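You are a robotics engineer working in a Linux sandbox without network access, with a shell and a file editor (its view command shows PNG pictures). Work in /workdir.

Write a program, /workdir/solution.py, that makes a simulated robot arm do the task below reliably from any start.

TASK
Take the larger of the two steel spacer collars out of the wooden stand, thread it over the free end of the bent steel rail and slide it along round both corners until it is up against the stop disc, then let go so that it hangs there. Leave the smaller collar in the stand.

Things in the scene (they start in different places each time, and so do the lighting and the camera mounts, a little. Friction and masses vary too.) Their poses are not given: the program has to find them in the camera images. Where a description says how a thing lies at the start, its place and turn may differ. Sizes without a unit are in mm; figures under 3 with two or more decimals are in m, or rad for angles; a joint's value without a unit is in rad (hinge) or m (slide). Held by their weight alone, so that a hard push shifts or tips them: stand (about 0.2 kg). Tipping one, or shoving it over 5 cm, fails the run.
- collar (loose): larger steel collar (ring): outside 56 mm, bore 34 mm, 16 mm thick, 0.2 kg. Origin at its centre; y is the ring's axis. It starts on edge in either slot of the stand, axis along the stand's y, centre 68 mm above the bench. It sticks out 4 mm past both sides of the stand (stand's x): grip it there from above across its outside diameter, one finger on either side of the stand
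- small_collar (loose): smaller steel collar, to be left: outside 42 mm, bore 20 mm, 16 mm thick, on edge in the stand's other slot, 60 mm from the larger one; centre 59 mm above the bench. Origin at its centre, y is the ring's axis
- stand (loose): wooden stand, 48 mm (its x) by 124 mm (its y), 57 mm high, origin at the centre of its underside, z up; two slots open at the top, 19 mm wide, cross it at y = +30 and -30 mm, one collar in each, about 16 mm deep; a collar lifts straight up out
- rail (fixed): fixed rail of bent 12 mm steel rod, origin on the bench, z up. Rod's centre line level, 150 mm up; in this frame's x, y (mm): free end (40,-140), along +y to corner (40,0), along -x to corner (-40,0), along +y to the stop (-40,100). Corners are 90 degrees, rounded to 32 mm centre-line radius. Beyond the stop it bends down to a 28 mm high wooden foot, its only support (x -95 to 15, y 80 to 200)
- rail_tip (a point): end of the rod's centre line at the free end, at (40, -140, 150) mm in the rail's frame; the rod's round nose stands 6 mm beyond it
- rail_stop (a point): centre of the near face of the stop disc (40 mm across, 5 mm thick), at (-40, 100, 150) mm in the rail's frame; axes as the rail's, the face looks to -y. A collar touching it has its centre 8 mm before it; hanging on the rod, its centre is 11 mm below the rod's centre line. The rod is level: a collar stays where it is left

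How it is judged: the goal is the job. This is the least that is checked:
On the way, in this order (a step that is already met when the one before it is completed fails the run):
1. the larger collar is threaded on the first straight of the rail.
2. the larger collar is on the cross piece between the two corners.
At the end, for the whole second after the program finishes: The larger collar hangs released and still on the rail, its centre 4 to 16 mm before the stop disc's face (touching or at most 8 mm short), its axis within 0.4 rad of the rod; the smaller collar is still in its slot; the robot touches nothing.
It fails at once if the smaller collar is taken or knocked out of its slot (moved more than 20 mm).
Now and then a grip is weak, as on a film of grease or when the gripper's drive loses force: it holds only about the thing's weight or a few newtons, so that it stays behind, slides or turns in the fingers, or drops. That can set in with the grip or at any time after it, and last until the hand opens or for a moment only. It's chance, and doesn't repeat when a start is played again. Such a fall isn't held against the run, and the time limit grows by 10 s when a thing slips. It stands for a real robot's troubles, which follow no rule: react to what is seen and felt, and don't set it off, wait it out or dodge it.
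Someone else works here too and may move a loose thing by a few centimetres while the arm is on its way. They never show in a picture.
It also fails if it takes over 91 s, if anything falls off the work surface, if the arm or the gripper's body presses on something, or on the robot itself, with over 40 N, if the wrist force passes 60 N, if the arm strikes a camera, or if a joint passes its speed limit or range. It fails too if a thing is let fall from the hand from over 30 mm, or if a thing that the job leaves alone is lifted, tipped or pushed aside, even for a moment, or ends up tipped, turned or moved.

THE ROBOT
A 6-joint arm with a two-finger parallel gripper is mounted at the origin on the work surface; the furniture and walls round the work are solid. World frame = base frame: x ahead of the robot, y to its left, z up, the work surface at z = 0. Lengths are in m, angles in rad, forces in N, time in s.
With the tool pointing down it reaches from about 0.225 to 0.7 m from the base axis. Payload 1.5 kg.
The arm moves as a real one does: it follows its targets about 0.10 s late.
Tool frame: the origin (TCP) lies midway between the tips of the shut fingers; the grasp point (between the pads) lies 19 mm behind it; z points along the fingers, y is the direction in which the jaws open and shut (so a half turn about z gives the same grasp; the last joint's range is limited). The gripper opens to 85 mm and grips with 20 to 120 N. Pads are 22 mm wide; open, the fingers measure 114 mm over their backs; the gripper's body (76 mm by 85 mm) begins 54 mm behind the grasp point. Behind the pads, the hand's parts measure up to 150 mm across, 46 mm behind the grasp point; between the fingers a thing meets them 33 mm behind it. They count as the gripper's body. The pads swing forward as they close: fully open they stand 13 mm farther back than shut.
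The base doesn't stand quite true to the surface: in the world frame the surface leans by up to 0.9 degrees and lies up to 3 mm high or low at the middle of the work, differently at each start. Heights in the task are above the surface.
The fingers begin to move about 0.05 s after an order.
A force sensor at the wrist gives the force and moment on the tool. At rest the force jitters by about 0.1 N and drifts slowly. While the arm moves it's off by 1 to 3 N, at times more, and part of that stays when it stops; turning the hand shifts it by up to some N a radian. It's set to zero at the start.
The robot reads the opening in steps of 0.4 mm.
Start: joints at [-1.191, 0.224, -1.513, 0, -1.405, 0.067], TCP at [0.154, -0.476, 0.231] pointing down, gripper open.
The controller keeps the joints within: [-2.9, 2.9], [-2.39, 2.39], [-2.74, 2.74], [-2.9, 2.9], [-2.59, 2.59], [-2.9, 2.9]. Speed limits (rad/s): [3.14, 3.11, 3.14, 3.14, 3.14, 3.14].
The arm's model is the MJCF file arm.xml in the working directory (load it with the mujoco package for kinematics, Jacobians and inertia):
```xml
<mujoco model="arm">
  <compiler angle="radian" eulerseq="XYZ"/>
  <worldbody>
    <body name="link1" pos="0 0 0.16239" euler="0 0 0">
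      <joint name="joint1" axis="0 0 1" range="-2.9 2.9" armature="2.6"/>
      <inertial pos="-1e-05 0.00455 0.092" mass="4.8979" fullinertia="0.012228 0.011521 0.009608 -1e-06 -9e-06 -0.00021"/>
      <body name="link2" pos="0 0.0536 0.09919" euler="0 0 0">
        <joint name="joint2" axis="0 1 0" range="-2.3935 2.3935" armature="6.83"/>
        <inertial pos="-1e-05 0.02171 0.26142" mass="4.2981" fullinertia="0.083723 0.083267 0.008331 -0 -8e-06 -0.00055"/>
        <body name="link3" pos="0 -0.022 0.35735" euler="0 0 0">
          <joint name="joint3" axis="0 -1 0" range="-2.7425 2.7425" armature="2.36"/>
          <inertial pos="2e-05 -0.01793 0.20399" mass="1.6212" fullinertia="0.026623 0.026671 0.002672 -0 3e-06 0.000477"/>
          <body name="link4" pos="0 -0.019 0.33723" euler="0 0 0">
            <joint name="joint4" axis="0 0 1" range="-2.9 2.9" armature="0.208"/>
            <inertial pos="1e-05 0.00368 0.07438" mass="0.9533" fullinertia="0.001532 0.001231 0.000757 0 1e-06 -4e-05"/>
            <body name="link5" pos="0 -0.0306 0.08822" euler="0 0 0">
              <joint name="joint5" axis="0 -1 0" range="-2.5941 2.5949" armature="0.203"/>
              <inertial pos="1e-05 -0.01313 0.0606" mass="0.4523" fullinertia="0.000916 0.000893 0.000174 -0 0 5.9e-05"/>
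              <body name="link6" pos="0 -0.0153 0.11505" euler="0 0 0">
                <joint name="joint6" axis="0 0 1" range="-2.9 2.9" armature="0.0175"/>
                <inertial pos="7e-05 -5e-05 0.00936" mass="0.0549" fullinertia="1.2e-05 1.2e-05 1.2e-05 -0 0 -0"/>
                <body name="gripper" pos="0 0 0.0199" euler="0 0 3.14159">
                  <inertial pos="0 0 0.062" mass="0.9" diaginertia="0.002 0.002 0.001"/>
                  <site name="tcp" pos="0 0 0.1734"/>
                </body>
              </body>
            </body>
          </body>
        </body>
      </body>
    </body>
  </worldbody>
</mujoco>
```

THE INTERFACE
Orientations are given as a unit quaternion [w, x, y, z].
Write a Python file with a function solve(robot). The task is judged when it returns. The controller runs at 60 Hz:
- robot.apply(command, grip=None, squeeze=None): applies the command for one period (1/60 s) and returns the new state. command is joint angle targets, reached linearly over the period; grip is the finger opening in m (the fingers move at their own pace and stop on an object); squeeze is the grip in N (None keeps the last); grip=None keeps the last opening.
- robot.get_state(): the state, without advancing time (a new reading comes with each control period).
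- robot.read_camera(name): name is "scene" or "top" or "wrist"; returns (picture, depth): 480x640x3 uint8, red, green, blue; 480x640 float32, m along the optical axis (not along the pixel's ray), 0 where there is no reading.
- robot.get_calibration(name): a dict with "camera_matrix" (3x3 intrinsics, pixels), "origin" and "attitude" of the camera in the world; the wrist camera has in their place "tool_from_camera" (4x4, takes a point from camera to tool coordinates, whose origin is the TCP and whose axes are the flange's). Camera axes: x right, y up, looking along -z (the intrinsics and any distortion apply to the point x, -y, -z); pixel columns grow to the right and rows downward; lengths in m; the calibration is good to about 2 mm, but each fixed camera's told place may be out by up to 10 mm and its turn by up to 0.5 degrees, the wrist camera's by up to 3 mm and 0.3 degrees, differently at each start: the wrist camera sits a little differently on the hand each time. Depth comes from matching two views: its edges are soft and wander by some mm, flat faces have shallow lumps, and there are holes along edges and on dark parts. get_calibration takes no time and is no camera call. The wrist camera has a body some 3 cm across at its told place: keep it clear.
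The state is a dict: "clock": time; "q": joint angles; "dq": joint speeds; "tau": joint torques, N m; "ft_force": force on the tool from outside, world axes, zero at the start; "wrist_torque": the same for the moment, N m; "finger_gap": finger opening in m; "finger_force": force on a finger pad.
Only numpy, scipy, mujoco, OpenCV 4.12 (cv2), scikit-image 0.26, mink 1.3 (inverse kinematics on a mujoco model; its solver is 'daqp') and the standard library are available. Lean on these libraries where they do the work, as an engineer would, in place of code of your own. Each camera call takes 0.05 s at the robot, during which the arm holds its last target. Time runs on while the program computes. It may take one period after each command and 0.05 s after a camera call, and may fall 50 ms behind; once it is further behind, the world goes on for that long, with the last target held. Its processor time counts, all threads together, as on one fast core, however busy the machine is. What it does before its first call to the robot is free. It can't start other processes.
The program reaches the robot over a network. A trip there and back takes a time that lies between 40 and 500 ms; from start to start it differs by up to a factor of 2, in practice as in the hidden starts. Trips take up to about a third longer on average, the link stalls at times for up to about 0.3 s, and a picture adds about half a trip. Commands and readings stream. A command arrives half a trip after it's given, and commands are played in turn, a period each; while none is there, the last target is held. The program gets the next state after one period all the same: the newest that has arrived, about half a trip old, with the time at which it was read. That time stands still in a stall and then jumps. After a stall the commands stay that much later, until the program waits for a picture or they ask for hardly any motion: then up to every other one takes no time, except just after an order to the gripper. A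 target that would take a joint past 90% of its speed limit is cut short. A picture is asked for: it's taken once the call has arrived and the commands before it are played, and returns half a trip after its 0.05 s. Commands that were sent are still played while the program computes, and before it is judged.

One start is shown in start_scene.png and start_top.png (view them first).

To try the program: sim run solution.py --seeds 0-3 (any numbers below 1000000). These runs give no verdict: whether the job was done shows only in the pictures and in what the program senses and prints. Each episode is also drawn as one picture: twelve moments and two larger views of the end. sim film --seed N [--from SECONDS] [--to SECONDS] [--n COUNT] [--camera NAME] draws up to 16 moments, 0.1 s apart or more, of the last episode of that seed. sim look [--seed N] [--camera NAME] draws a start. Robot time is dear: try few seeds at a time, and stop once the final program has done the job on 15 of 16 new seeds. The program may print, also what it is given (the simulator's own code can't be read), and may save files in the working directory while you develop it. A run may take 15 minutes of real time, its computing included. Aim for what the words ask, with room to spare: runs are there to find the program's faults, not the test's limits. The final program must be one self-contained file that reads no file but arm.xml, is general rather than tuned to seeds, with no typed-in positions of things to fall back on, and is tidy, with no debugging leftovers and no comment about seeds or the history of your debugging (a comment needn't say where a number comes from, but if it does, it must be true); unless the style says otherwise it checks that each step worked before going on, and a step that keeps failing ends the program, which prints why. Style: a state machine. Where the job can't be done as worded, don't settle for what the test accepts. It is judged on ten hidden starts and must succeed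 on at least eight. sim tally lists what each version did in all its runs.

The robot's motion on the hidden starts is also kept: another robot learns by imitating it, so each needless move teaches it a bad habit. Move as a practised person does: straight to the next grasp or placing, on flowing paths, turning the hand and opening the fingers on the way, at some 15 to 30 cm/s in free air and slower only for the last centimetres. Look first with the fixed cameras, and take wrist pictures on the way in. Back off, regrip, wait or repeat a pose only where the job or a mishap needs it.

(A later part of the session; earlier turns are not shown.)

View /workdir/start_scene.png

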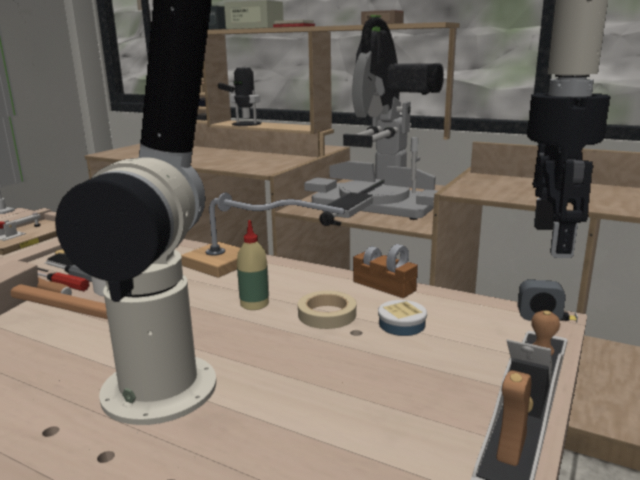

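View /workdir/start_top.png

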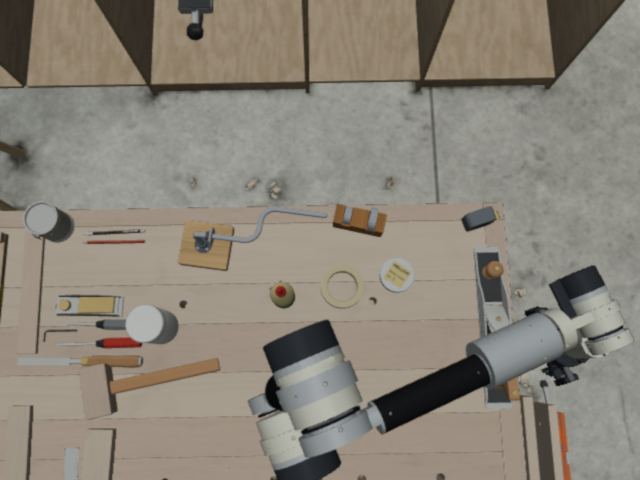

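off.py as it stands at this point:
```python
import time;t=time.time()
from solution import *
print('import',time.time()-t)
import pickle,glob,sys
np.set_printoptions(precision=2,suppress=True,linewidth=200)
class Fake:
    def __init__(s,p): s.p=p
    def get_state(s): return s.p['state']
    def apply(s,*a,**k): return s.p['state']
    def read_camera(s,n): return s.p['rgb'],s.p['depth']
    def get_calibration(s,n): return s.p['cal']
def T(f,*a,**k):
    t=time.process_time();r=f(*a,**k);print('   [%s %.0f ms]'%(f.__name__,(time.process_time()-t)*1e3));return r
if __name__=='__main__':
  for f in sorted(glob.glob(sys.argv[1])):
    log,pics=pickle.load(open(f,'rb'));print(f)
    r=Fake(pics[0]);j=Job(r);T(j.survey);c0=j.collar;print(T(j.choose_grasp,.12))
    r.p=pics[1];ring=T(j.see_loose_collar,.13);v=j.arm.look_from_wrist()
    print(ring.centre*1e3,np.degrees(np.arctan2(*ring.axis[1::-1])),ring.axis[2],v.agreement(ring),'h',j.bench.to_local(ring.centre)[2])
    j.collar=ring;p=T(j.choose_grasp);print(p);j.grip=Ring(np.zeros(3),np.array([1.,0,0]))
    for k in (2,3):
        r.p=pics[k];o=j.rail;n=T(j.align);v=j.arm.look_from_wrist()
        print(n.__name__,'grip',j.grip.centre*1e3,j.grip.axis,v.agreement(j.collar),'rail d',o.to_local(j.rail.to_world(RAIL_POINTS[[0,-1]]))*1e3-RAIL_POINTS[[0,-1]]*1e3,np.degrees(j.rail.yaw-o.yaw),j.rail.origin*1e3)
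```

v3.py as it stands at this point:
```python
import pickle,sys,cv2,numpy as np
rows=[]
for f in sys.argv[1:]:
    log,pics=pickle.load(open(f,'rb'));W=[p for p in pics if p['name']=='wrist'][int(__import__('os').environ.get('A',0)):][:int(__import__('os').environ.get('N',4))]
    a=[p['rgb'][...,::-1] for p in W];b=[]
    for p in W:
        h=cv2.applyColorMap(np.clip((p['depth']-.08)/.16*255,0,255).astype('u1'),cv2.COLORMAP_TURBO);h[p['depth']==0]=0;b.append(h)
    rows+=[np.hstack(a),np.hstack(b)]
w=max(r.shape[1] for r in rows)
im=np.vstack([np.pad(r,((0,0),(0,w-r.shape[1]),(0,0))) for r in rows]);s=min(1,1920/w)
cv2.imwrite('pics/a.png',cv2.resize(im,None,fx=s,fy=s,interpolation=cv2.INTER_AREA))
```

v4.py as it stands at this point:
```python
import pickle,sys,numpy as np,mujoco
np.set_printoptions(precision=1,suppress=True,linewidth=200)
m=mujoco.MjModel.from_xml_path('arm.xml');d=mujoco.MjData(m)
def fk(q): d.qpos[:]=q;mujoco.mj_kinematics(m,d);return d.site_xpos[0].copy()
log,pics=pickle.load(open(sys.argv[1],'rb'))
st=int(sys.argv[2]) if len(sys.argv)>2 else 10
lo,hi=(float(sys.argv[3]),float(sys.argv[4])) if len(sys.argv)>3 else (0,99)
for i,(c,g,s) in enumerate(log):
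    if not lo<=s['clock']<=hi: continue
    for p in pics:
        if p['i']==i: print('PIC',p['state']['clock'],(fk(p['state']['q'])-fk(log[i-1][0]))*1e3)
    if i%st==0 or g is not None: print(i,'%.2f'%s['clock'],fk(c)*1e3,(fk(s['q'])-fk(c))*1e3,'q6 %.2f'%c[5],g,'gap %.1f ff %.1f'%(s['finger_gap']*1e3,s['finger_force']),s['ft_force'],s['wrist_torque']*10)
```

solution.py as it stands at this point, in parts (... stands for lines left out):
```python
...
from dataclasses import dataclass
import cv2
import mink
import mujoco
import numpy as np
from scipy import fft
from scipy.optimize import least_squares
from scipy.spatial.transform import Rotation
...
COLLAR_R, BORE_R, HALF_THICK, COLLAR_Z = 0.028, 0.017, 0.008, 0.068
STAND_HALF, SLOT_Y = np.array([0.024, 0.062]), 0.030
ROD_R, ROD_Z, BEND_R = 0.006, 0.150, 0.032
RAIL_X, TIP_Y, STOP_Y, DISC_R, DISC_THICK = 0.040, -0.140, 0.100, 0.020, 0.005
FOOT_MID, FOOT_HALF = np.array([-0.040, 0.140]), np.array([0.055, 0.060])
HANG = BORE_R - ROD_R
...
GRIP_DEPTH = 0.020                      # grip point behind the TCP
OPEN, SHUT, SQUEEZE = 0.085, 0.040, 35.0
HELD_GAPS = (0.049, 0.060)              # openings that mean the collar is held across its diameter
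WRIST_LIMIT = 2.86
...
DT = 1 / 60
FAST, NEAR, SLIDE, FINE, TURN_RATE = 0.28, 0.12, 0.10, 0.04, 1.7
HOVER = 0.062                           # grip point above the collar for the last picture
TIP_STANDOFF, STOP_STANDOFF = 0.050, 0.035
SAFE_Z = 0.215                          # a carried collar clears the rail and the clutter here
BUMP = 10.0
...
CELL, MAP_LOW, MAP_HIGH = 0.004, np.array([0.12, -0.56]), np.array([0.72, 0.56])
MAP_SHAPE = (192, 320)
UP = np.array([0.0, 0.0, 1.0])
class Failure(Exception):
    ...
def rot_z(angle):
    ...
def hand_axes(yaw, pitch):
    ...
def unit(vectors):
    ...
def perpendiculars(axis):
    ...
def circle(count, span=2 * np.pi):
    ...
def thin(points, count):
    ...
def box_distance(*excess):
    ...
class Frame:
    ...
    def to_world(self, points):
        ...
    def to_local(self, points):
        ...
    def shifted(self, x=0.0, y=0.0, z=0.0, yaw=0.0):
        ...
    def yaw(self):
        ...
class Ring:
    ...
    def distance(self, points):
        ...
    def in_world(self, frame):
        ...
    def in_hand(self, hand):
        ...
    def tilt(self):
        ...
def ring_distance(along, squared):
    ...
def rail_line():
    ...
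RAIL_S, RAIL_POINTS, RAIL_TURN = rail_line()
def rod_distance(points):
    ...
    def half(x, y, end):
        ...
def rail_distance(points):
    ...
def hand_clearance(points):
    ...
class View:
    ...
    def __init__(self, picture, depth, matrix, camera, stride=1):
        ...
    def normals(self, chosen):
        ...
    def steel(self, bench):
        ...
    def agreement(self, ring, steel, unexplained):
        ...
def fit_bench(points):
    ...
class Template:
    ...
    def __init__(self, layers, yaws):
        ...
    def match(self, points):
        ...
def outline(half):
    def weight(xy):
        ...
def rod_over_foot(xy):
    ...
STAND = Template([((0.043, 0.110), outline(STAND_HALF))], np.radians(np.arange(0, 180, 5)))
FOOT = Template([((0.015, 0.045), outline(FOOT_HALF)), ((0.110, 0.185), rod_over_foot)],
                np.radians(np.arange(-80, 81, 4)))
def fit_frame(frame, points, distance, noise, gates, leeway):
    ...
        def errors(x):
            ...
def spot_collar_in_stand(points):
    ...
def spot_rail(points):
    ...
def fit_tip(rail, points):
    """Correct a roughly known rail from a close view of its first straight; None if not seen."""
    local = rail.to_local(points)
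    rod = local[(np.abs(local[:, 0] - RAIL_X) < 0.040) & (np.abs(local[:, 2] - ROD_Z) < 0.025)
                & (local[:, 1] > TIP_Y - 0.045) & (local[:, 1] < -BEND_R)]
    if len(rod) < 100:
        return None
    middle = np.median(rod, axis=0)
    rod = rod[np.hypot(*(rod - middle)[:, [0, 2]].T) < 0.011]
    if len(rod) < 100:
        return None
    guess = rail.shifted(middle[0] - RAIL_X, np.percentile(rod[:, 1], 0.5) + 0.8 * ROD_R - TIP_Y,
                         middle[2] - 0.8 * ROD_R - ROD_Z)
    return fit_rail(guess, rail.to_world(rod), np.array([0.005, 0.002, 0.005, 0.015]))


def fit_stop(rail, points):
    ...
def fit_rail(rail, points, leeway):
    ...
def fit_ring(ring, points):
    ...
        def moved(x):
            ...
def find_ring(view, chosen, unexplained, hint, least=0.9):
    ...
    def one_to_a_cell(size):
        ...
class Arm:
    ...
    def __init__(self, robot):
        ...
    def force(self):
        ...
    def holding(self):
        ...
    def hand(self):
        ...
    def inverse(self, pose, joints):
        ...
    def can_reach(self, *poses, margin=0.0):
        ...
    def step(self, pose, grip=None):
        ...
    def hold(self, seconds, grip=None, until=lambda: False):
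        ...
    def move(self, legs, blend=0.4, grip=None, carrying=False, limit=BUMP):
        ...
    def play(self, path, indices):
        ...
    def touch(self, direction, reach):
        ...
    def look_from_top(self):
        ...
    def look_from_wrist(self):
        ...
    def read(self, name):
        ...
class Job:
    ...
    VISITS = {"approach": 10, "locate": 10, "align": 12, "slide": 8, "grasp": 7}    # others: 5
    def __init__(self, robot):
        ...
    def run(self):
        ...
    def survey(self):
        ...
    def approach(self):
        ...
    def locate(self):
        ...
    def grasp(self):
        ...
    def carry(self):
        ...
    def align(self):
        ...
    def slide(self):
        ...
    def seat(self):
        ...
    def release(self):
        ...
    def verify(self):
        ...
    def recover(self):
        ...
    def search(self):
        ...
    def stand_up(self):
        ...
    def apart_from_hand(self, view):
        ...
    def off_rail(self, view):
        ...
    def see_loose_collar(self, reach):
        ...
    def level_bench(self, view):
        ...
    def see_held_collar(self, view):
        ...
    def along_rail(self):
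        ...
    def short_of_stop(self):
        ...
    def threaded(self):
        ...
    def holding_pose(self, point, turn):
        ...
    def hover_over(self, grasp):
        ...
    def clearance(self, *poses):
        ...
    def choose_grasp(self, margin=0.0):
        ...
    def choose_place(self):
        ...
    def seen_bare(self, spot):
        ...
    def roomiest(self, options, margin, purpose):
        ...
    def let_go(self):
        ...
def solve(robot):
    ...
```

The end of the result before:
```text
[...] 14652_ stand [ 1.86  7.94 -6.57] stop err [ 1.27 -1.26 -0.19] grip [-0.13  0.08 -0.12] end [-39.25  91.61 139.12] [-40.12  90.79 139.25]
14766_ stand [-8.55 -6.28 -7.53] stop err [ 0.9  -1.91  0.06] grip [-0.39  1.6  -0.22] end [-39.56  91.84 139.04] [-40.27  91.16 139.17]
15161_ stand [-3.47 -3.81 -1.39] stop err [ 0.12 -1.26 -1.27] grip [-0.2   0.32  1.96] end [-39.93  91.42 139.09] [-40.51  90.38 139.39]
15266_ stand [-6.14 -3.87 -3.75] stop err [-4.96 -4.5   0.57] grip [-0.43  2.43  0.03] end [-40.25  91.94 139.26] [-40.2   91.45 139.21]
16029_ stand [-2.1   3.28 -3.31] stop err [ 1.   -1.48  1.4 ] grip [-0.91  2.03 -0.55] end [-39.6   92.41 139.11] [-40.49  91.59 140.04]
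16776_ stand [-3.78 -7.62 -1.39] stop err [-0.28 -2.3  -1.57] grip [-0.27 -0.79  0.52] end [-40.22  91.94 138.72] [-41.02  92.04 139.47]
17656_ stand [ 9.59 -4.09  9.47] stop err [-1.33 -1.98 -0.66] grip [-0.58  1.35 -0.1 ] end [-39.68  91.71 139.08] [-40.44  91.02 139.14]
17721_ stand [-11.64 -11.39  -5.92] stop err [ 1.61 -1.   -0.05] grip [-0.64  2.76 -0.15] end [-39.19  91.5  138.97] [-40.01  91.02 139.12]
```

```bash
cd /workdir; cat > off4.py <<'E'
from off import *
import solution as S
from scipy.optimize import minimize
def ridge(pic,rail):
    c=pic['cal'];K=c['camera_matrix'];cam=Frame(c['origin'],Rotation.from_quat(c['attitude'],scalar_first=True).as_matrix())
    im=pic['rgb'].astype(np.float32)
    side=np.column_stack([np.cos(RAIL_TURN),np.sin(RAIL_TURN),0*RAIL_TURN])[:-10:3]
    P=RAIL_POINTS[:-10:3][None]+np.array([-.009,-.0035,.0035,.009])[:,None,None]*side
    def f(x):
        q=cam.to_local(rail.shifted(x[0],x[1],0,x[2]).to_world(P))
        s=cv2.remap(im,(K[0,2]-K[0,0]*q[...,0]/q[...,2]).astype('f4'),(K[1,2]+K[0,0]*q[...,1]/q[...,2]).astype('f4'),cv2.INTER_LINEAR)
        return -np.mean(np.sqrt(np.linalg.norm(s[0]-s[1],axis=1)*np.linalg.norm(s[2]-s[3],axis=1)+1)**.5)
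    r=minimize(f,np.zeros(3),method='Nelder-Mead',options=dict(initial_simplex=np.vstack([np.zeros(3),np.diag([.002,.002,.015])]),xatol=2e-4,fatol=1e-2))
    return rail.shifted(r.x[0],r.x[1],0,r.x[2])
of=S.fit_rail;E=[]
for f in sorted(glob.glob(sys.argv[1])):
    log,pics=pickle.load(open(f,'rb'))
    r=Fake(pics[0]);j=Job(r);j.survey();top=j.rail;rg=ridge(pics[0],top)
    r.p=pics[1];j.collar=j.see_loose_collar(.13)
    j.grip=Ring(np.zeros(3),np.array([1.,0,0]))
    r.p=pics[2];S.fit_rail=lambda a,b,l:of(a,b,l*[1,1,1,100]);j.align();free=j.rail;S.fit_rail=of
    j.rail=top;j.rail_measured=False;j.align();o=j.rail
    r.p=pics[3];j.align();d=o.to_local(j.rail.to_world(RAIL_POINTS[-1]))-RAIL_POINTS[-1]
    true=o.yaw-d[0]/.2
    E.append(np.r_[np.degrees(np.array([top.yaw,rg.yaw,free.yaw,o.yaw])-true),d*1e3]);print(f[6:12],E[-1])
print(np.mean(E,0),np.std(E,0))
E
OMP_NUM_THREADS=1 python off4.py 'old/r_*'
```

```text
import 1.504035472869873
12938_ [ 0.02 -1.04 -0.64 -0.2  -0.7  -2.34 -0.39]
13096_ [ 0.1   1.52 -0.47 -0.11 -0.38 -2.02  0.56]
13938_ [ 1.13 -0.72 -0.25  0.7   2.46 -0.79  0.59]
14514_ [-0.81 -0.49 -0.55 -0.72 -2.52 -1.98  2.13]
14652_ [ 0.76  0.61 -0.62  0.36  1.27 -1.26 -0.19]
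14766_ [ 0.51 -0.84 -0.75  0.05  0.19 -2.72 -0.13]
14766_ [ 0.62 -0.73 -0.37  0.26  0.9  -1.91  0.06]
15161_ [ 0.31 -0.31 -0.53  0.03  0.12 -1.26 -1.27]
15266_ [-1.5  -0.86 -1.25 -1.42 -4.96 -4.5   0.57]
16029_ [ 0.56  0.13 -0.28  0.29  1.   -1.48  1.4 ]
16717_ [-0.29  0.34 -0.5  -0.37 -1.28 -4.09  0.48]
16776_ [ 0.33  0.4  -0.9  -0.08 -0.28 -2.3  -1.57]
17656_ [-0.26 -0.91 -0.57 -0.38 -1.33 -1.98 -0.66]
17721_ [ 1.07  0.77 -0.53  0.46  1.61 -1.   -0.05]
17892_ [-0.97 -0.28 -0.74 -0.87 -3.04 -5.25  1.12]
[ 0.1  -0.16 -0.6  -0.13 -0.46 -2.33  0.18] [0.73 0.73 0.24 0.54 1.88 1.27 0.94]
```

```bash
cd /workdir; python - <<'E'
s=open('solution.py').read()
def R(a,b):
    global s
    assert s.count(a)==1,a
    s=s.replace(a,b)
R("""    guess = rail.shifted(middle[0] - RAIL_X, np.percentile(rod[:, 1], 0.5) + 0.8 * ROD_R - TIP_Y,
                         middle[2] - 0.8 * ROD_R - ROD_Z)
    return fit_rail(guess, rail.to_world(rod), np.array([0.005, 0.002, 0.005, 0.015]))
""","""    # The depth picture loses the outer half of the round nose, so that gives the length, not the fit.
    tip = np.percentile(rod[:, 1], 0.5) + 0.5 * ROD_R
    guess = rail.shifted(middle[0] - RAIL_X, tip - TIP_Y, middle[2] - 0.8 * ROD_R - ROD_Z)
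    return fit_rail(guess, rail.to_world(rod[rod[:, 1] > tip]), np.array([0.010, 0.001, 0.005, 0.04]))
""")
open('solution.py','w').write(s)
E
OMP_NUM_THREADS=1 python off4.py 'old/r_*'
cat > drop.py <<'E'


_solve0=solve
class _Drop:
    """Test only: lets the collar go once, a set time after the grip is felt."""
    def __init__(s,r,times): s.r=r; s.n=None; s.times=times; s.t=None
    def __getattr__(s,k): return getattr(s.r,k)
    def read_camera(s,n):
        if s.t is None:
            s.t=s.times[int(abs(s.r.get_calibration('top')['origin'][0])*1e5)%len(s.times)]; print('forced drop after',s.t)
        return s.r.read_camera(n)
    def apply(s,c,grip=None,squeeze=None):
        if s.n is not None:
            s.n+=1
            if s.n==int(s.t*60): grip=0.059
            if s.n==int(s.t*60)+14: grip=SHUT
        st=s.r.apply(c,grip=grip,squeeze=squeeze)
        if s.n is None and st['finger_force']>25: s.n=0
        return st
def solve(robot): _solve0(_Drop(robot,TIMES))
E
(cat solution.py; echo "TIMES=[0.05]"; cat drop.py rec.py) > t3.py; (cat solution.py; echo "TIMES=[3.0,3.8,4.6]"; cat drop.py rec.py) > t4.py; sim run t3.py --seeds 14; sim run t4.py --seeds 15-16
```

```text
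import 1.920830488204956
12938_ [ 0.03 -1.03 -0.58 -0.41 -1.43 -1.43 -0.38]
13096_ [ 0.08  1.5  -0.55 -0.4  -1.4  -0.91  0.52]
13938_ [ 1.14 -0.71 -0.63 -0.11 -0.39 -0.06  0.6 ]
14514_ [-0.85 -0.52 -0.38 -0.51 -1.78 -0.48  2.09]
14652_ [ 0.84  0.7  -0.91 -0.34 -1.19 -0.36 -0.18]
14766_ [ 0.57 -0.77 -0.75 -0.45 -1.57 -1.8  -0.1 ]
14766_ [ 0.66 -0.69 -0.36 -0.13 -0.44 -1.03  0.05]
15161_ [ 0.32 -0.3  -0.56 -0.31 -1.08 -0.39 -1.24]
15266_ [-1.48 -0.84 -1.16 -1.25 -4.37 -3.1   0.58]
16029_ [ 0.56  0.13 -0.09  0.1   0.34 -0.45  1.41]
16717_ [-0.28  0.34 -0.43 -0.39 -1.37 -2.89  0.49]
16776_ [ 0.39  0.46 -1.   -0.64 -2.22 -1.51 -1.56]
17656_ [-0.26 -0.92 -0.52 -0.46 -1.62 -0.86 -0.65]
17721_ [ 1.14  0.84 -0.67 -0.29 -1.   -0.28 -0.01]
17892_ [-1.01 -0.31 -0.7  -0.75 -2.63 -3.99  1.11]
[ 0.12 -0.14 -0.62 -0.42 -1.48 -1.3   0.18] [0.75 0.74 0.26 0.3  1.05 1.14 0.93]
seed 14: ran (17.58 s, 0.28 s of it while the program computed)
  peaks (forces smoothed over 0.04 s; joint_speed as a share of its limit): {'wrist_N': 8.66, 'joint_speed': 0.56}
  printed:
      0.0 s  survey
    forced drop after 0.05
      0.3 s  approach
      3.1 s  locate
      3.7 s  grasp
      5.3 s  carry
      7.0 s  align
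      7.5 s  slide
     11.8 s  align
     12.3 s  seat
     14.5 s  release
     15.6 s  verify
    done: the collar hangs 0.0 mm from the stop, 0.03 rad askew
    data/r_12986_15466.pkl
seed 14 drawn, picture: /workdir/pics/film_22_14.png
1 run
seed 15: ran (23.41 s, 0.33 s of it while the program computed)
  peaks (forces smoothed over 0.04 s; joint_speed as a share of its limit): {'wrist_N': 28.37, 'joint_speed': 0.87}
  printed:
      0.0 s  survey
    forced drop after 3.8
      0.2 s  approach
      2.8 s  locate
      3.2 s  grasp
      4.9 s  carry
      6.6 s  align
      7.2 s  slide
    the collar rubs on the rod
     10.9 s  align
     11.4 s  recover
     12.5 s  locate
     13.0 s  grasp
     14.6 s  slide
    the collar rubs on the rod
     15.1 s  align
     15.5 s  slide
     18.0 s  align
     18.4 s  seat
     20.4 s  release
     21.5 s  verify
    done: the collar hangs 0.0 mm from the stop, 0.01 rad askew
    data/r_14254_15511.pkl
seed 16: ran (18.37 s, 0.23 s of it while the program computed)
  peaks (forces smoothed over 0.04 s; joint_speed as a share of its limit): {'wrist_N': 8.24, 'joint_speed': 0.87}
  printed:
      0.0 s  survey
    forced drop after 3.8
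      0.3 s  approach
      3.0 s  locate
      3.5 s  grasp
      5.0 s  carry
      6.2 s  align
      6.8 s  slide
    the collar rubs on the rod
     10.4 s  align
     10.9 s  slide
     13.2 s  align
     13.7 s  seat
     15.3 s  release
     16.4 s  verify
    done: the collar hangs 2.0 mm from the stop, 0.03 rad askew
    data/r_13687_15506.pkl
seed 15 drawn, picture: /workdir/pics/film_24_15.png
seed 16 drawn, picture: /workdir/pics/film_24_16.png
2 run
```

```bash
cd /workdir; A=2 N=5 python v3.py data/r_14254* data/r_13687*; python v4.py data/r_14254* 4 9.2 11.3; echo; python v4.py data/r_14254* 4 14.2 16; echo;python v4.py data/r_13687* 4 9 11.5;  python v4.py data/r_13687* 6 13.7 16
```

View /workdir/pics/a.png

```text
492 9.48 [490.2 137.1 131.1] [  3.3 -20.5  -0.6] q6 -1.71 None gap 52.0 ff 38.9 [-1.1 -0.7 -2.5] [0.5 0.2 0.2]
496 9.55 [488.3 140.4 131.1] [  5.1 -23.8  -0.7] q6 -1.82 None gap 52.0 ff 38.9 [-0.8 -1.2 -2.5] [ 0.3 -0.1  0.4]
500 9.61 [486.  143.4 131.2] [  7.3 -26.4  -0.7] q6 -1.93 None gap 52.0 ff 38.9 [-1.9 -2.1 -3.1] [-0.4 -0.1  0.3]
504 9.68 [483.4 146.1 131.2] [ 10.2 -26.1  -0.3] q6 -2.03 None gap 57.6 ff 0.0 [-1.7 -1.1 -0.9] [ 0.4 -0.1  0.4]
508 9.72 [480.5 148.6 131.3] [ 13.3 -26.2  -0.1] q6 -2.14 None gap 59.0 ff 1.4 [-6.4 -1.7  0. ] [-0.3  7.1  0.3]
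512 9.81 [477.4 150.7 131.3] [ 16.2 -23.5   0.1] q6 -2.25 None gap 59.0 ff 0.5 [ 0.1 -2.4 -0.2] [-0.3  1.8  0.3]
516 9.83 [473.8 152.5 131.4] [ 19.5 -23.8  -0. ] q6 -2.35 None gap 59.0 ff 0.3 [ 0.1 -1.9 -0.2] [0.1 0.7 0.3]
520 9.94 [469.3 154.2 131.4] [ 21.1 -20.1  -0.2] q6 -2.42 None gap 49.4 ff 6.5 [-8.  -4.3  2.3] [-6.5 14.8  0.3]
524 10.01 [472.8 152.9 131.4] [ 13.2 -16.9  -0.2] q6 -2.37 None gap 41.0 ff 12.3 [-20.3 -13.3   5.3] [-23.6  35.9  -0.8]
528 10.07 [479.8 149.1 131.3] [  4.2 -10.6  -0.7] q6 -2.17 None gap 40.2 ff 15.1 [-21.  -17.5  13.1] [-29.1  39.3  -1.5]
532 10.13 [485.4 144.1 131.2] [-3.6 -3.5 -1.3] q6 -1.95 None gap 40.2 ff 14.7 [-20.3 -19.2  11.8] [-30.   34.8  -1.5]
536 10.19 [489.7 137.9 131.1] [-10.3   4.6  -1.4] q6 -1.74 None gap 40.2 ff 13.6 [-16.9 -19.4   8.2] [-30.1  28.9  -1.1]
540 10.28 [492.  132.8 131. ] [-16.7  12.5  -1.1] q6 -1.58 None gap 40.2 ff 11.4 [-13.  -18.2   7. ] [-29.2  20.1  -1. ]
544 10.34 [492.  132.8 131. ] [-19.2  14.   -0.9] q6 -1.58 None gap 40.2 ff 11.9 [-11.6 -19.6   5.9] [-33.1  18.1  -0.9]
548 10.42 [492.  132.8 131. ] [-22.6  15.6  -0.6] q6 -1.58 None gap 40.2 ff 11.2 [ -6.7 -20.1   4.9] [-33.8  11.8  -0.2]
552 10.45 [492.  132.8 131. ] [-24.   16.2  -0.5] q6 -1.58 None gap 40.2 ff 10.6 [ -6.2 -20.5   3.1] [-33.2   9.9   0.5]
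556 10.55 [492.  132.8 131. ] [-21.8  15.7  -0.3] q6 -1.58 None gap 40.2 ff 12.6 [-13.3 -14.6   6.1] [-25.8  21.6   0.1]
560 10.62 [492.  132.8 131. ] [-16.8  13.2  -0.4] q6 -1.58 None gap 40.2 ff 12.1 [-14.2 -15.2   2.2] [-24.7  23.2   0.3]
564 10.67 [492.  132.8 131. ] [-13.1  10.5  -0.6] q6 -1.58 None gap 40.2 ff 12.0 [-15.2 -10.2   3.9] [-18.5  25.9   0.1]
568 10.72 [492.  132.8 131. ] [-10.    7.4  -0.9] q6 -1.58 None gap 40.2 ff 13.1 [-17.7  -6.7   7.5] [-10.3  31.5  -0.3]
572 10.82 [492.  132.8 131. ] [-6.2  2.  -1.3] q6 -1.58 None gap 40.2 ff 9.5 [-13.3  -6.4   3.4] [-7.2 23.6 -0. ]
576 10.88 [492.  132.8 131. ] [-5.8  1.1 -1.3] q6 -1.58 None gap 40.2 ff 7.9 [-12.6  -5.7   0.8] [-7.3 21.4  0.2]
580 10.93 [492.  132.8 131. ] [-5.8  1.1 -1.3] q6 -1.58 None gap 40.2 ff 7.4 [-12.8  -5.9  -0.1] [-8.1 21.   0.2]
584 10.94 [492.  132.8 131. ] [-5.8  1.1 -1.3] q6 -1.58 None gap 40.2 ff 7.4 [-12.8  -5.8   0.2] [-7.9 20.8  0.1]

732 14.29 [489.4 121.8 120.8] [-0.2  0.3  2.9] q6 -1.23 None gap 84.9 ff 0.0 [-0.2 -0.9 -0.1] [ 0.4 -0.   0.3]
736 14.34 [489.4 121.8 120.8] [-0.2  0.2  1.2] q6 -1.23 None gap 84.9 ff 0.0 [ 0.  -1.1 -0.3] [ 0.3 -0.1  0.4]
740 14.42 [489.4 121.8 120.8] [-0.1 -0.   0.2] q6 -1.23 None gap 84.5 ff 0.0 [-0.4 -0.8  0.1] [ 0.3 -0.1  0.2]
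744 14.48 [489.4 121.8 120.8] [0.1 0.  0.1] q6 -1.23 None gap 76.0 ff 0.0 [-0.6 -0.7  0.4] [ 0.3 -0.   0.3]
748 14.51 [489.4 121.8 120.8] [0.1 0.  0.1] q6 -1.23 None gap 72.7 ff 0.0 [-0.5 -0.8  0.4] [0.4 0.  0.1]
752 14.62 [489.4 121.8 120.8] [0.2 0.  0.1] q6 -1.23 None gap 56.1 ff 1.6 [ 0.1 -0.7  0.2] [-0.  -4.2  0.2]
756 14.68 [489.4 121.8 120.8] [ 0.6 -0.   0.4] q6 -1.23 None gap 53.5 ff 35.2 [-0.7  0.4 12.9] [2.6 0.2 0.3]
760 14.75 [489.4 121.8 120.8] [ 0.6 -0.   0.4] q6 -1.23 None gap 53.5 ff 35.3 [-0.7  0.6 13. ] [ 3.1 -0.4  0.3]
764 14.82 [489.4 121.8 120.8] [ 0.6 -0.   0.4] q6 -1.23 None gap 53.5 ff 35.3 [-0.6  0.7 13. ] [ 3.2 -0.3  0.3]
768 14.89 [489.4 121.8 120.8] [ 0.6 -0.   0.4] q6 -1.23 None gap 53.5 ff 35.3 [-0.6  0.6 13. ] [ 3.  -0.4  0.3]
772 14.94 [489.4 121.8 120.8] [ 0.6 -0.   0.4] q6 -1.23 None gap 53.5 ff 35.3 [-0.7  0.7 13. ] [ 2.9 -0.3  0.3]
776 15.03 [489.4 121.8 120.8] [ 0.6 -0.   0.4] q6 -1.23 None gap 53.5 ff 35.3 [-0.7  0.8 13.2] [ 2.9 -0.3  0.3]
780 15.08 [489.4 121.8 120.8] [ 0.6 -0.   0.4] q6 -1.23 None gap 53.5 ff 35.3 [-0.5  0.7 12.9] [ 2.9 -0.3  0.2]
784 15.13 [489.4 121.8 120.8] [ 0.6 -0.   0.4] q6 -1.23 None gap 53.5 ff 35.3 [-0.4  0.8 12.9] [ 3.2 -0.4  0.2]
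PIC 15.4833 [ 0.6 -0.   0.4]
788 15.52 [489.4 121.8 120.8] [ 0.6 -0.   0.4] q6 -1.23 None gap 53.5 ff 35.3 [-0.8  0.7 12.9] [ 3.  -0.1  0.3]
792 15.61 [489.5 122.  121.5] [ 0.5 -0.3 -0.3] q6 -1.24 None gap 53.5 ff 35.3 [-0.6  0.9 13.1] [ 3.  -0.3  0.4]
796 15.68 [489.8 123.  123.9] [ 0.2 -1.2 -2.7] q6 -1.29 None gap 53.5 ff 35.3 [-0.6  0.6 13. ] [ 2.9 -0.4  0.4]
800 15.74 [490.2 125.  127.6] [-0.2 -3.2 -6.4] q6 -1.38 None gap 53.5 ff 35.3 [-0.6  0.7 12.9] [ 3.  -0.4  0.4]
804 15.80 [490.1 127.8 130.3] [-0.1 -6.1 -9.1] q6 -1.48 None gap 53.5 ff 35.3 [-0.8  0.7 13.1] [ 3.  -0.4  0.3]
808 15.89 [489.3 131.2 131.2] [  0.7  -9.5 -10. ] q6 -1.59 None gap 53.5 ff 35.3 [-0.6  0.6 13.2] [ 1.9 -0.3  0.1]
812 15.93 [488.  134.7 131.3] [  2.  -13.  -10.1] q6 -1.70 None gap 53.5 ff 35.3 [-0.9 -0.7 13. ] [1.7 0.4 0.1]

468 9.05 [454.4  54.7 132.1] [  0.  -28.9   0.3] q6 -1.78 None gap 52.0 ff 40.9 [ 1.2  2.3 -2.1] [ 0.6 -0.1  0.4]
472 9.12 [452.9  57.9 132.1] [  2.8 -25.7   0.2] q6 -1.89 None gap 52.0 ff 40.9 [ 0.5  3.2 -1.6] [ 0.6 -0.1  0.3]
476 9.18 [451.   60.9 132. ] [  5.6 -24.    0.2] q6 -1.99 None gap 52.0 ff 40.9 [-0.1  2.  -2.3] [ 0.7 -0.1  0.4]
478 9.22 [449.9  62.3 132. ] [  7.1 -22.5   0.2] q6 -2.04 0.059 gap 52.0 ff 40.9 [-0.4  2.2 -2.8] [ 0.6 -0.1  0.4]
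480 9.25 [448.8  63.7 132. ] [  8.6 -21.8   0.1] q6 -2.10 None gap 52.0 ff 40.9 [-0.5  0.7 -3.8] [ 0.5 -0.1  0.3]
484 9.31 [446.3  66.2 132. ] [ 11.4 -21.    0.1] q6 -2.20 None gap 52.0 ff 40.9 [ 0.   0.8 -2.3] [ 0.4 -0.1  0.3]
488 9.35 [443.5  68.4 132. ] [ 14.2 -20.9   0. ] q6 -2.31 None gap 52.0 ff 40.9 [-0.8  1.7 -1.1] [ 0.7 -0.2  0.5]
492 9.44 [440.5  70.3 132. ] [ 16.7 -18.    0. ] q6 -2.42 0.04 gap 52.0 ff 40.9 [-0.2  2.8 -1.7] [0.5 0.1 0.5]
496 9.48 [437.3  71.8 132. ] [ 19.7 -17.3   0. ] q6 -2.52 None gap 52.0 ff 40.9 [ 0.1  1.3 -2. ] [0.5 0.2 0.4]
500 9.59 [433.7  73.  132. ] [ 22.5 -12.8   0. ] q6 -2.63 None gap 52.0 ff 40.9 [ 0.2  2.4 -1.5] [0.6 0.3 0.5]
504 9.65 [429.1  74.  132. ] [ 26.5 -10.9  -0. ] q6 -2.70 None gap 55.4 ff 0.0 [ 0.3  1.6 -0.2] [ 0.5 -0.3  0.5]
508 9.71 [424.8  74.8 132. ] [29.  -9.1 -0.1] q6 -2.72 None gap 59.0 ff 0.0 [-0.3  2.3 -0.7] [ 0.  -0.4  0.5]
512 9.78 [434.9  72.6 132. ] [16.2 -4.3 -0.2] q6 -2.60 None gap 59.0 ff 0.3 [ 0.4  0.1 -0.3] [-0.8  0.7  0.5]
516 9.84 [441.6  69.6 132. ] [ 6.5  1.1 -0.3] q6 -2.38 None gap 59.0 ff 0.4 [ 0.7  0.1 -1. ] [-0.6  0.7  0.6]
520 9.90 [447.4  65.1 132. ] [-2.   7.4 -0.3] q6 -2.16 None gap 53.1 ff 9.4 [1.5 2.9 6.8] [ 1.4 -1.1  0.6]
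524 9.95 [452.   59.4 132. ] [-8.8 14.1  0.1] q6 -1.94 None gap 52.0 ff 36.5 [0.2 1.9 0.4] [-0.8  0.3  0.4]
528 10.03 [452.   59.4 132. ] [-13.8  16.   -0.2] q6 -1.94 None gap 52.0 ff 36.6 [-0.1  0.7 -0.8] [-1.2  0.4  0.7]
532 10.11 [452.   59.4 132. ] [-19.5  17.3  -0.4] q6 -1.94 None gap 52.0 ff 36.6 [-1.3  0.  -0.4] [-0.7  0.2  0.5]
536 10.17 [452.   59.4 132. ] [-21.6  17.5  -0.3] q6 -1.94 None gap 52.0 ff 36.8 [-0.5  0.6 -1.5] [-0.4 -0.1  0.6]
540 10.24 [452.   59.4 132. ] [-17.3  16.9   0. ] q6 -1.94 None gap 52.0 ff 36.9 [-2.7  0.4 -2.4] [-0.3  1.8  0.4]
544 10.32 [452.   59.4 132. ] [-9.7 14.3  0.4] q6 -1.94 None gap 52.0 ff 36.9 [-1.   0.6  0. ] [0.1 0.9 0.6]
548 10.38 [452.   59.4 132. ] [-4.8 11.   0.3] q6 -1.94 None gap 52.0 ff 37.0 [-0.7  0.9 -0.1] [-0.3  1.6  0.6]
552 10.45 [452.   59.4 132. ] [-0.1  5.9  0.2] q6 -1.94 None gap 52.0 ff 37.0 [-0.9  1.1  1. ] [-0.9  1.7  0.6]
556 10.50 [452.   59.4 132. ] [1.3 4.  0.1] q6 -1.94 None gap 52.0 ff 37.1 [-1.7  0.4  1.6] [-0.8  2.4  0.5]
PIC 10.9333 [0.6 0.8 0. ]
560 11.01 [452.   59.4 132. ] [0.5 0.4 0. ] q6 -1.94 None gap 52.0 ff 36.9 [-0.6  2.  -2.2] [0.8 0.2 0.6]
564 11.07 [451.9  59.6 132.5] [ 0.5  0.1 -0.4] q6 -1.94 None gap 52.0 ff 36.9 [-0.5  1.7 -2.1] [0.6 0.1 0.4]
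568 11.17 [451.2  60.3 134.5] [ 1.2 -0.7 -2.5] q6 -1.96 None gap 52.0 ff 36.9 [-0.5  2.  -2.2] [0.8 0.1 0.6]
572 11.22 [449.7  61.8 138.1] [ 2.7 -2.4 -6. ] q6 -2.02 None gap 52.0 ff 36.9 [-0.5  2.1 -2.2] [0.7 0.2 0.6]
576 11.29 [447.5  64.  140.9] [ 4.8 -4.6 -8.8] q6 -2.10 None gap 52.0 ff 36.9 [-0.2  1.9 -2.5] [0.7 0.1 0.5]
580 11.37 [444.9  66.3 141.7] [ 7.3 -6.9 -9.6] q6 -2.20 None gap 52.0 ff 36.9 [-0.4  2.1 -2.4] [0.7 0.1 0.5]
584 11.43 [442.1  68.4 141.7] [ 9.6 -9.1 -9.7] q6 -2.30 None gap 52.0 ff 36.9 [ 0.3  1.7 -2.8] [ 0.4 -0.5  0.3]
588 11.49 [439.   70.2 141.7] [ 10.9 -10.5  -9.6] q6 -2.41 None gap 52.0 ff 36.9 [ 0.6  2.  -3.7] [0.6 0.  0.4]
PIC 13.7417 [-0.8 -0.4 -0.3]
702 13.78 [393.4 147.6 141. ] [-0.7 -0.4 -0.3] q6 -0.99 None gap 52.0 ff 36.9 [ 0.3  1.6 -2.1] [ 0.3 -0.1  0.3]
708 13.88 [393.6 148.3 140.7] [-0.6 -1.1 -0. ] q6 -0.99 None gap 52.0 ff 36.9 [ 0.2  1.7 -2.1] [0.4 0.  0.4]
714 13.99 [394.  151.  139.7] [-0.9 -3.8  1. ] q6 -0.98 None gap 52.0 ff 36.9 [-0.2  1.3 -2.5] [0.2 0.2 0.5]
720 14.05 [394.5 154.7 138.4] [-1.2 -7.4  2.6] q6 -0.97 None gap 52.0 ff 36.9 [ 0.1  1.3 -2.3] [ 0.3 -0.1  0.4]
726 14.18 [395.  158.4 137. ] [ -1.5 -10.3   4.2] q6 -0.96 None gap 52.0 ff 36.9 [ 0.3  1.8 -2.4] [0.2 0.1 0.3]
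732 14.29 [395.6 162.1 135.6] [ -1.5 -11.2   4.5] q6 -0.96 None gap 52.0 ff 36.9 [ 0.   1.4 -2.6] [ 0.2 -0.1  0.3]
738 14.39 [396.1 165.8 134.2] [ -1.6 -11.4   4.4] q6 -0.95 None gap 52.0 ff 36.9 [ 0.1  1.8 -2.4] [ 0.5 -0.   0.2]
744 14.47 [396.7 169.4 132.9] [ -1.8 -11.9   4.5] q6 -0.94 None gap 52.0 ff 36.9 [ 0.2  1.8 -2.1] [ 0.4 -0.1  0.3]
750 14.59 [397.  171.9 131.9] [ -1.5 -10.1   3.7] q6 -0.93 None gap 52.0 ff 36.9 [-0.1  1.5 -2.6] [ 0.6 -0.2  0.3]
756 14.69 [397.1 172.5 131.7] [-1.1 -7.   2.6] q6 -0.93 None gap 52.0 ff 36.9 [-0.2  1.6 -2.4] [ 0.4 -0.   0.4]
762 14.78 [397.1 172.7 131.7] [-0.6 -3.9  1.4] q6 -0.93 None gap 52.0 ff 36.9 [ 0.5  1.5 -2.8] [ 0.4 -0.   0.3]
768 14.89 [397.2 173.  131.7] [-0.2 -1.1  0.2] q6 -0.93 None gap 52.0 ff 36.9 [ 0.5  1.8 -2.3] [ 0.7 -0.1  0.2]
774 14.99 [397.2 173.2 131.7] [-0.2 -1.1 -0.2] q6 -0.93 None gap 52.0 ff 36.9 [-0.1 -0.2 -1.8] [-2.7  0.6  0.7]
780 15.10 [397.3 173.5 131.7] [-0.3 -1.3 -0.2] q6 -0.93 None gap 52.0 ff 36.9 [-0.3 -0.4 -1.9] [-3.   0.8  0.9]
786 15.19 [397.3 173.8 131.7] [-0.3 -1.6 -0.2] q6 -0.93 None gap 52.0 ff 37.0 [-1.  -1.7 -2.7] [-5.5  1.6  1. ]
792 15.29 [397.2 173.  131.7] [-0.1 -0.7 -0.1] q6 -0.93 None gap 52.0 ff 37.0 [-1.5 -4.  -3.3] [-9.9  3.3  1.6]
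795 15.34 [397.2 172.8 131.7] [-0.1 -0.5 -0.2] q6 -0.93 0.085 gap 52.0 ff 37.1 [-2.1 -4.3 -1.9] [-10.4   3.7   1.8]
798 15.38 [397.2 172.8 131.7] [-0.  -0.5 -0.2] q6 -0.93 None gap 52.0 ff 37.1 [-2.4 -5.3 -1.4] [-11.7   4.6   2.1]
804 15.48 [397.2 172.8 131.7] [ 0.1 -0.5 -0.4] q6 -0.93 None gap 52.0 ff 37.1 [-2.3 -6.1 -1.1] [-12.7   4.9   2. ]
810 15.58 [397.2 172.8 131.7] [ 0.1 -0.5 -0.4] q6 -0.93 None gap 52.8 ff 21.6 [-1.8 -6.3 -2.3] [-13.1   3.1   1.8]
816 15.70 [397.2 172.8 131.7] [ 0.7 -0.   0. ] q6 -0.93 None gap 68.6 ff 0.0 [0.3 1.7 0.5] [ 0.5 -0.2  0.4]
822 15.78 [397.2 172.8 132.7] [ 0.7 -0.  -1. ] q6 -0.93 None gap 80.1 ff 0.0 [0.3 1.8 0.3] [ 0.4 -0.   0.3]
828 15.89 [397.1 172.7 138.9] [ 0.8  0.1 -7.2] q6 -0.93 None gap 84.9 ff 0.0 [0.2 1.9 0.2] [ 0.5 -0.   0.5]
834 15.97 [397.1 172.4 151.9] [  0.8   0.4 -20.1] q6 -0.93 None gap 84.9 ff 0.0 [0.1 1.9 0. ] [ 0.7 -0.1  0.4]
```

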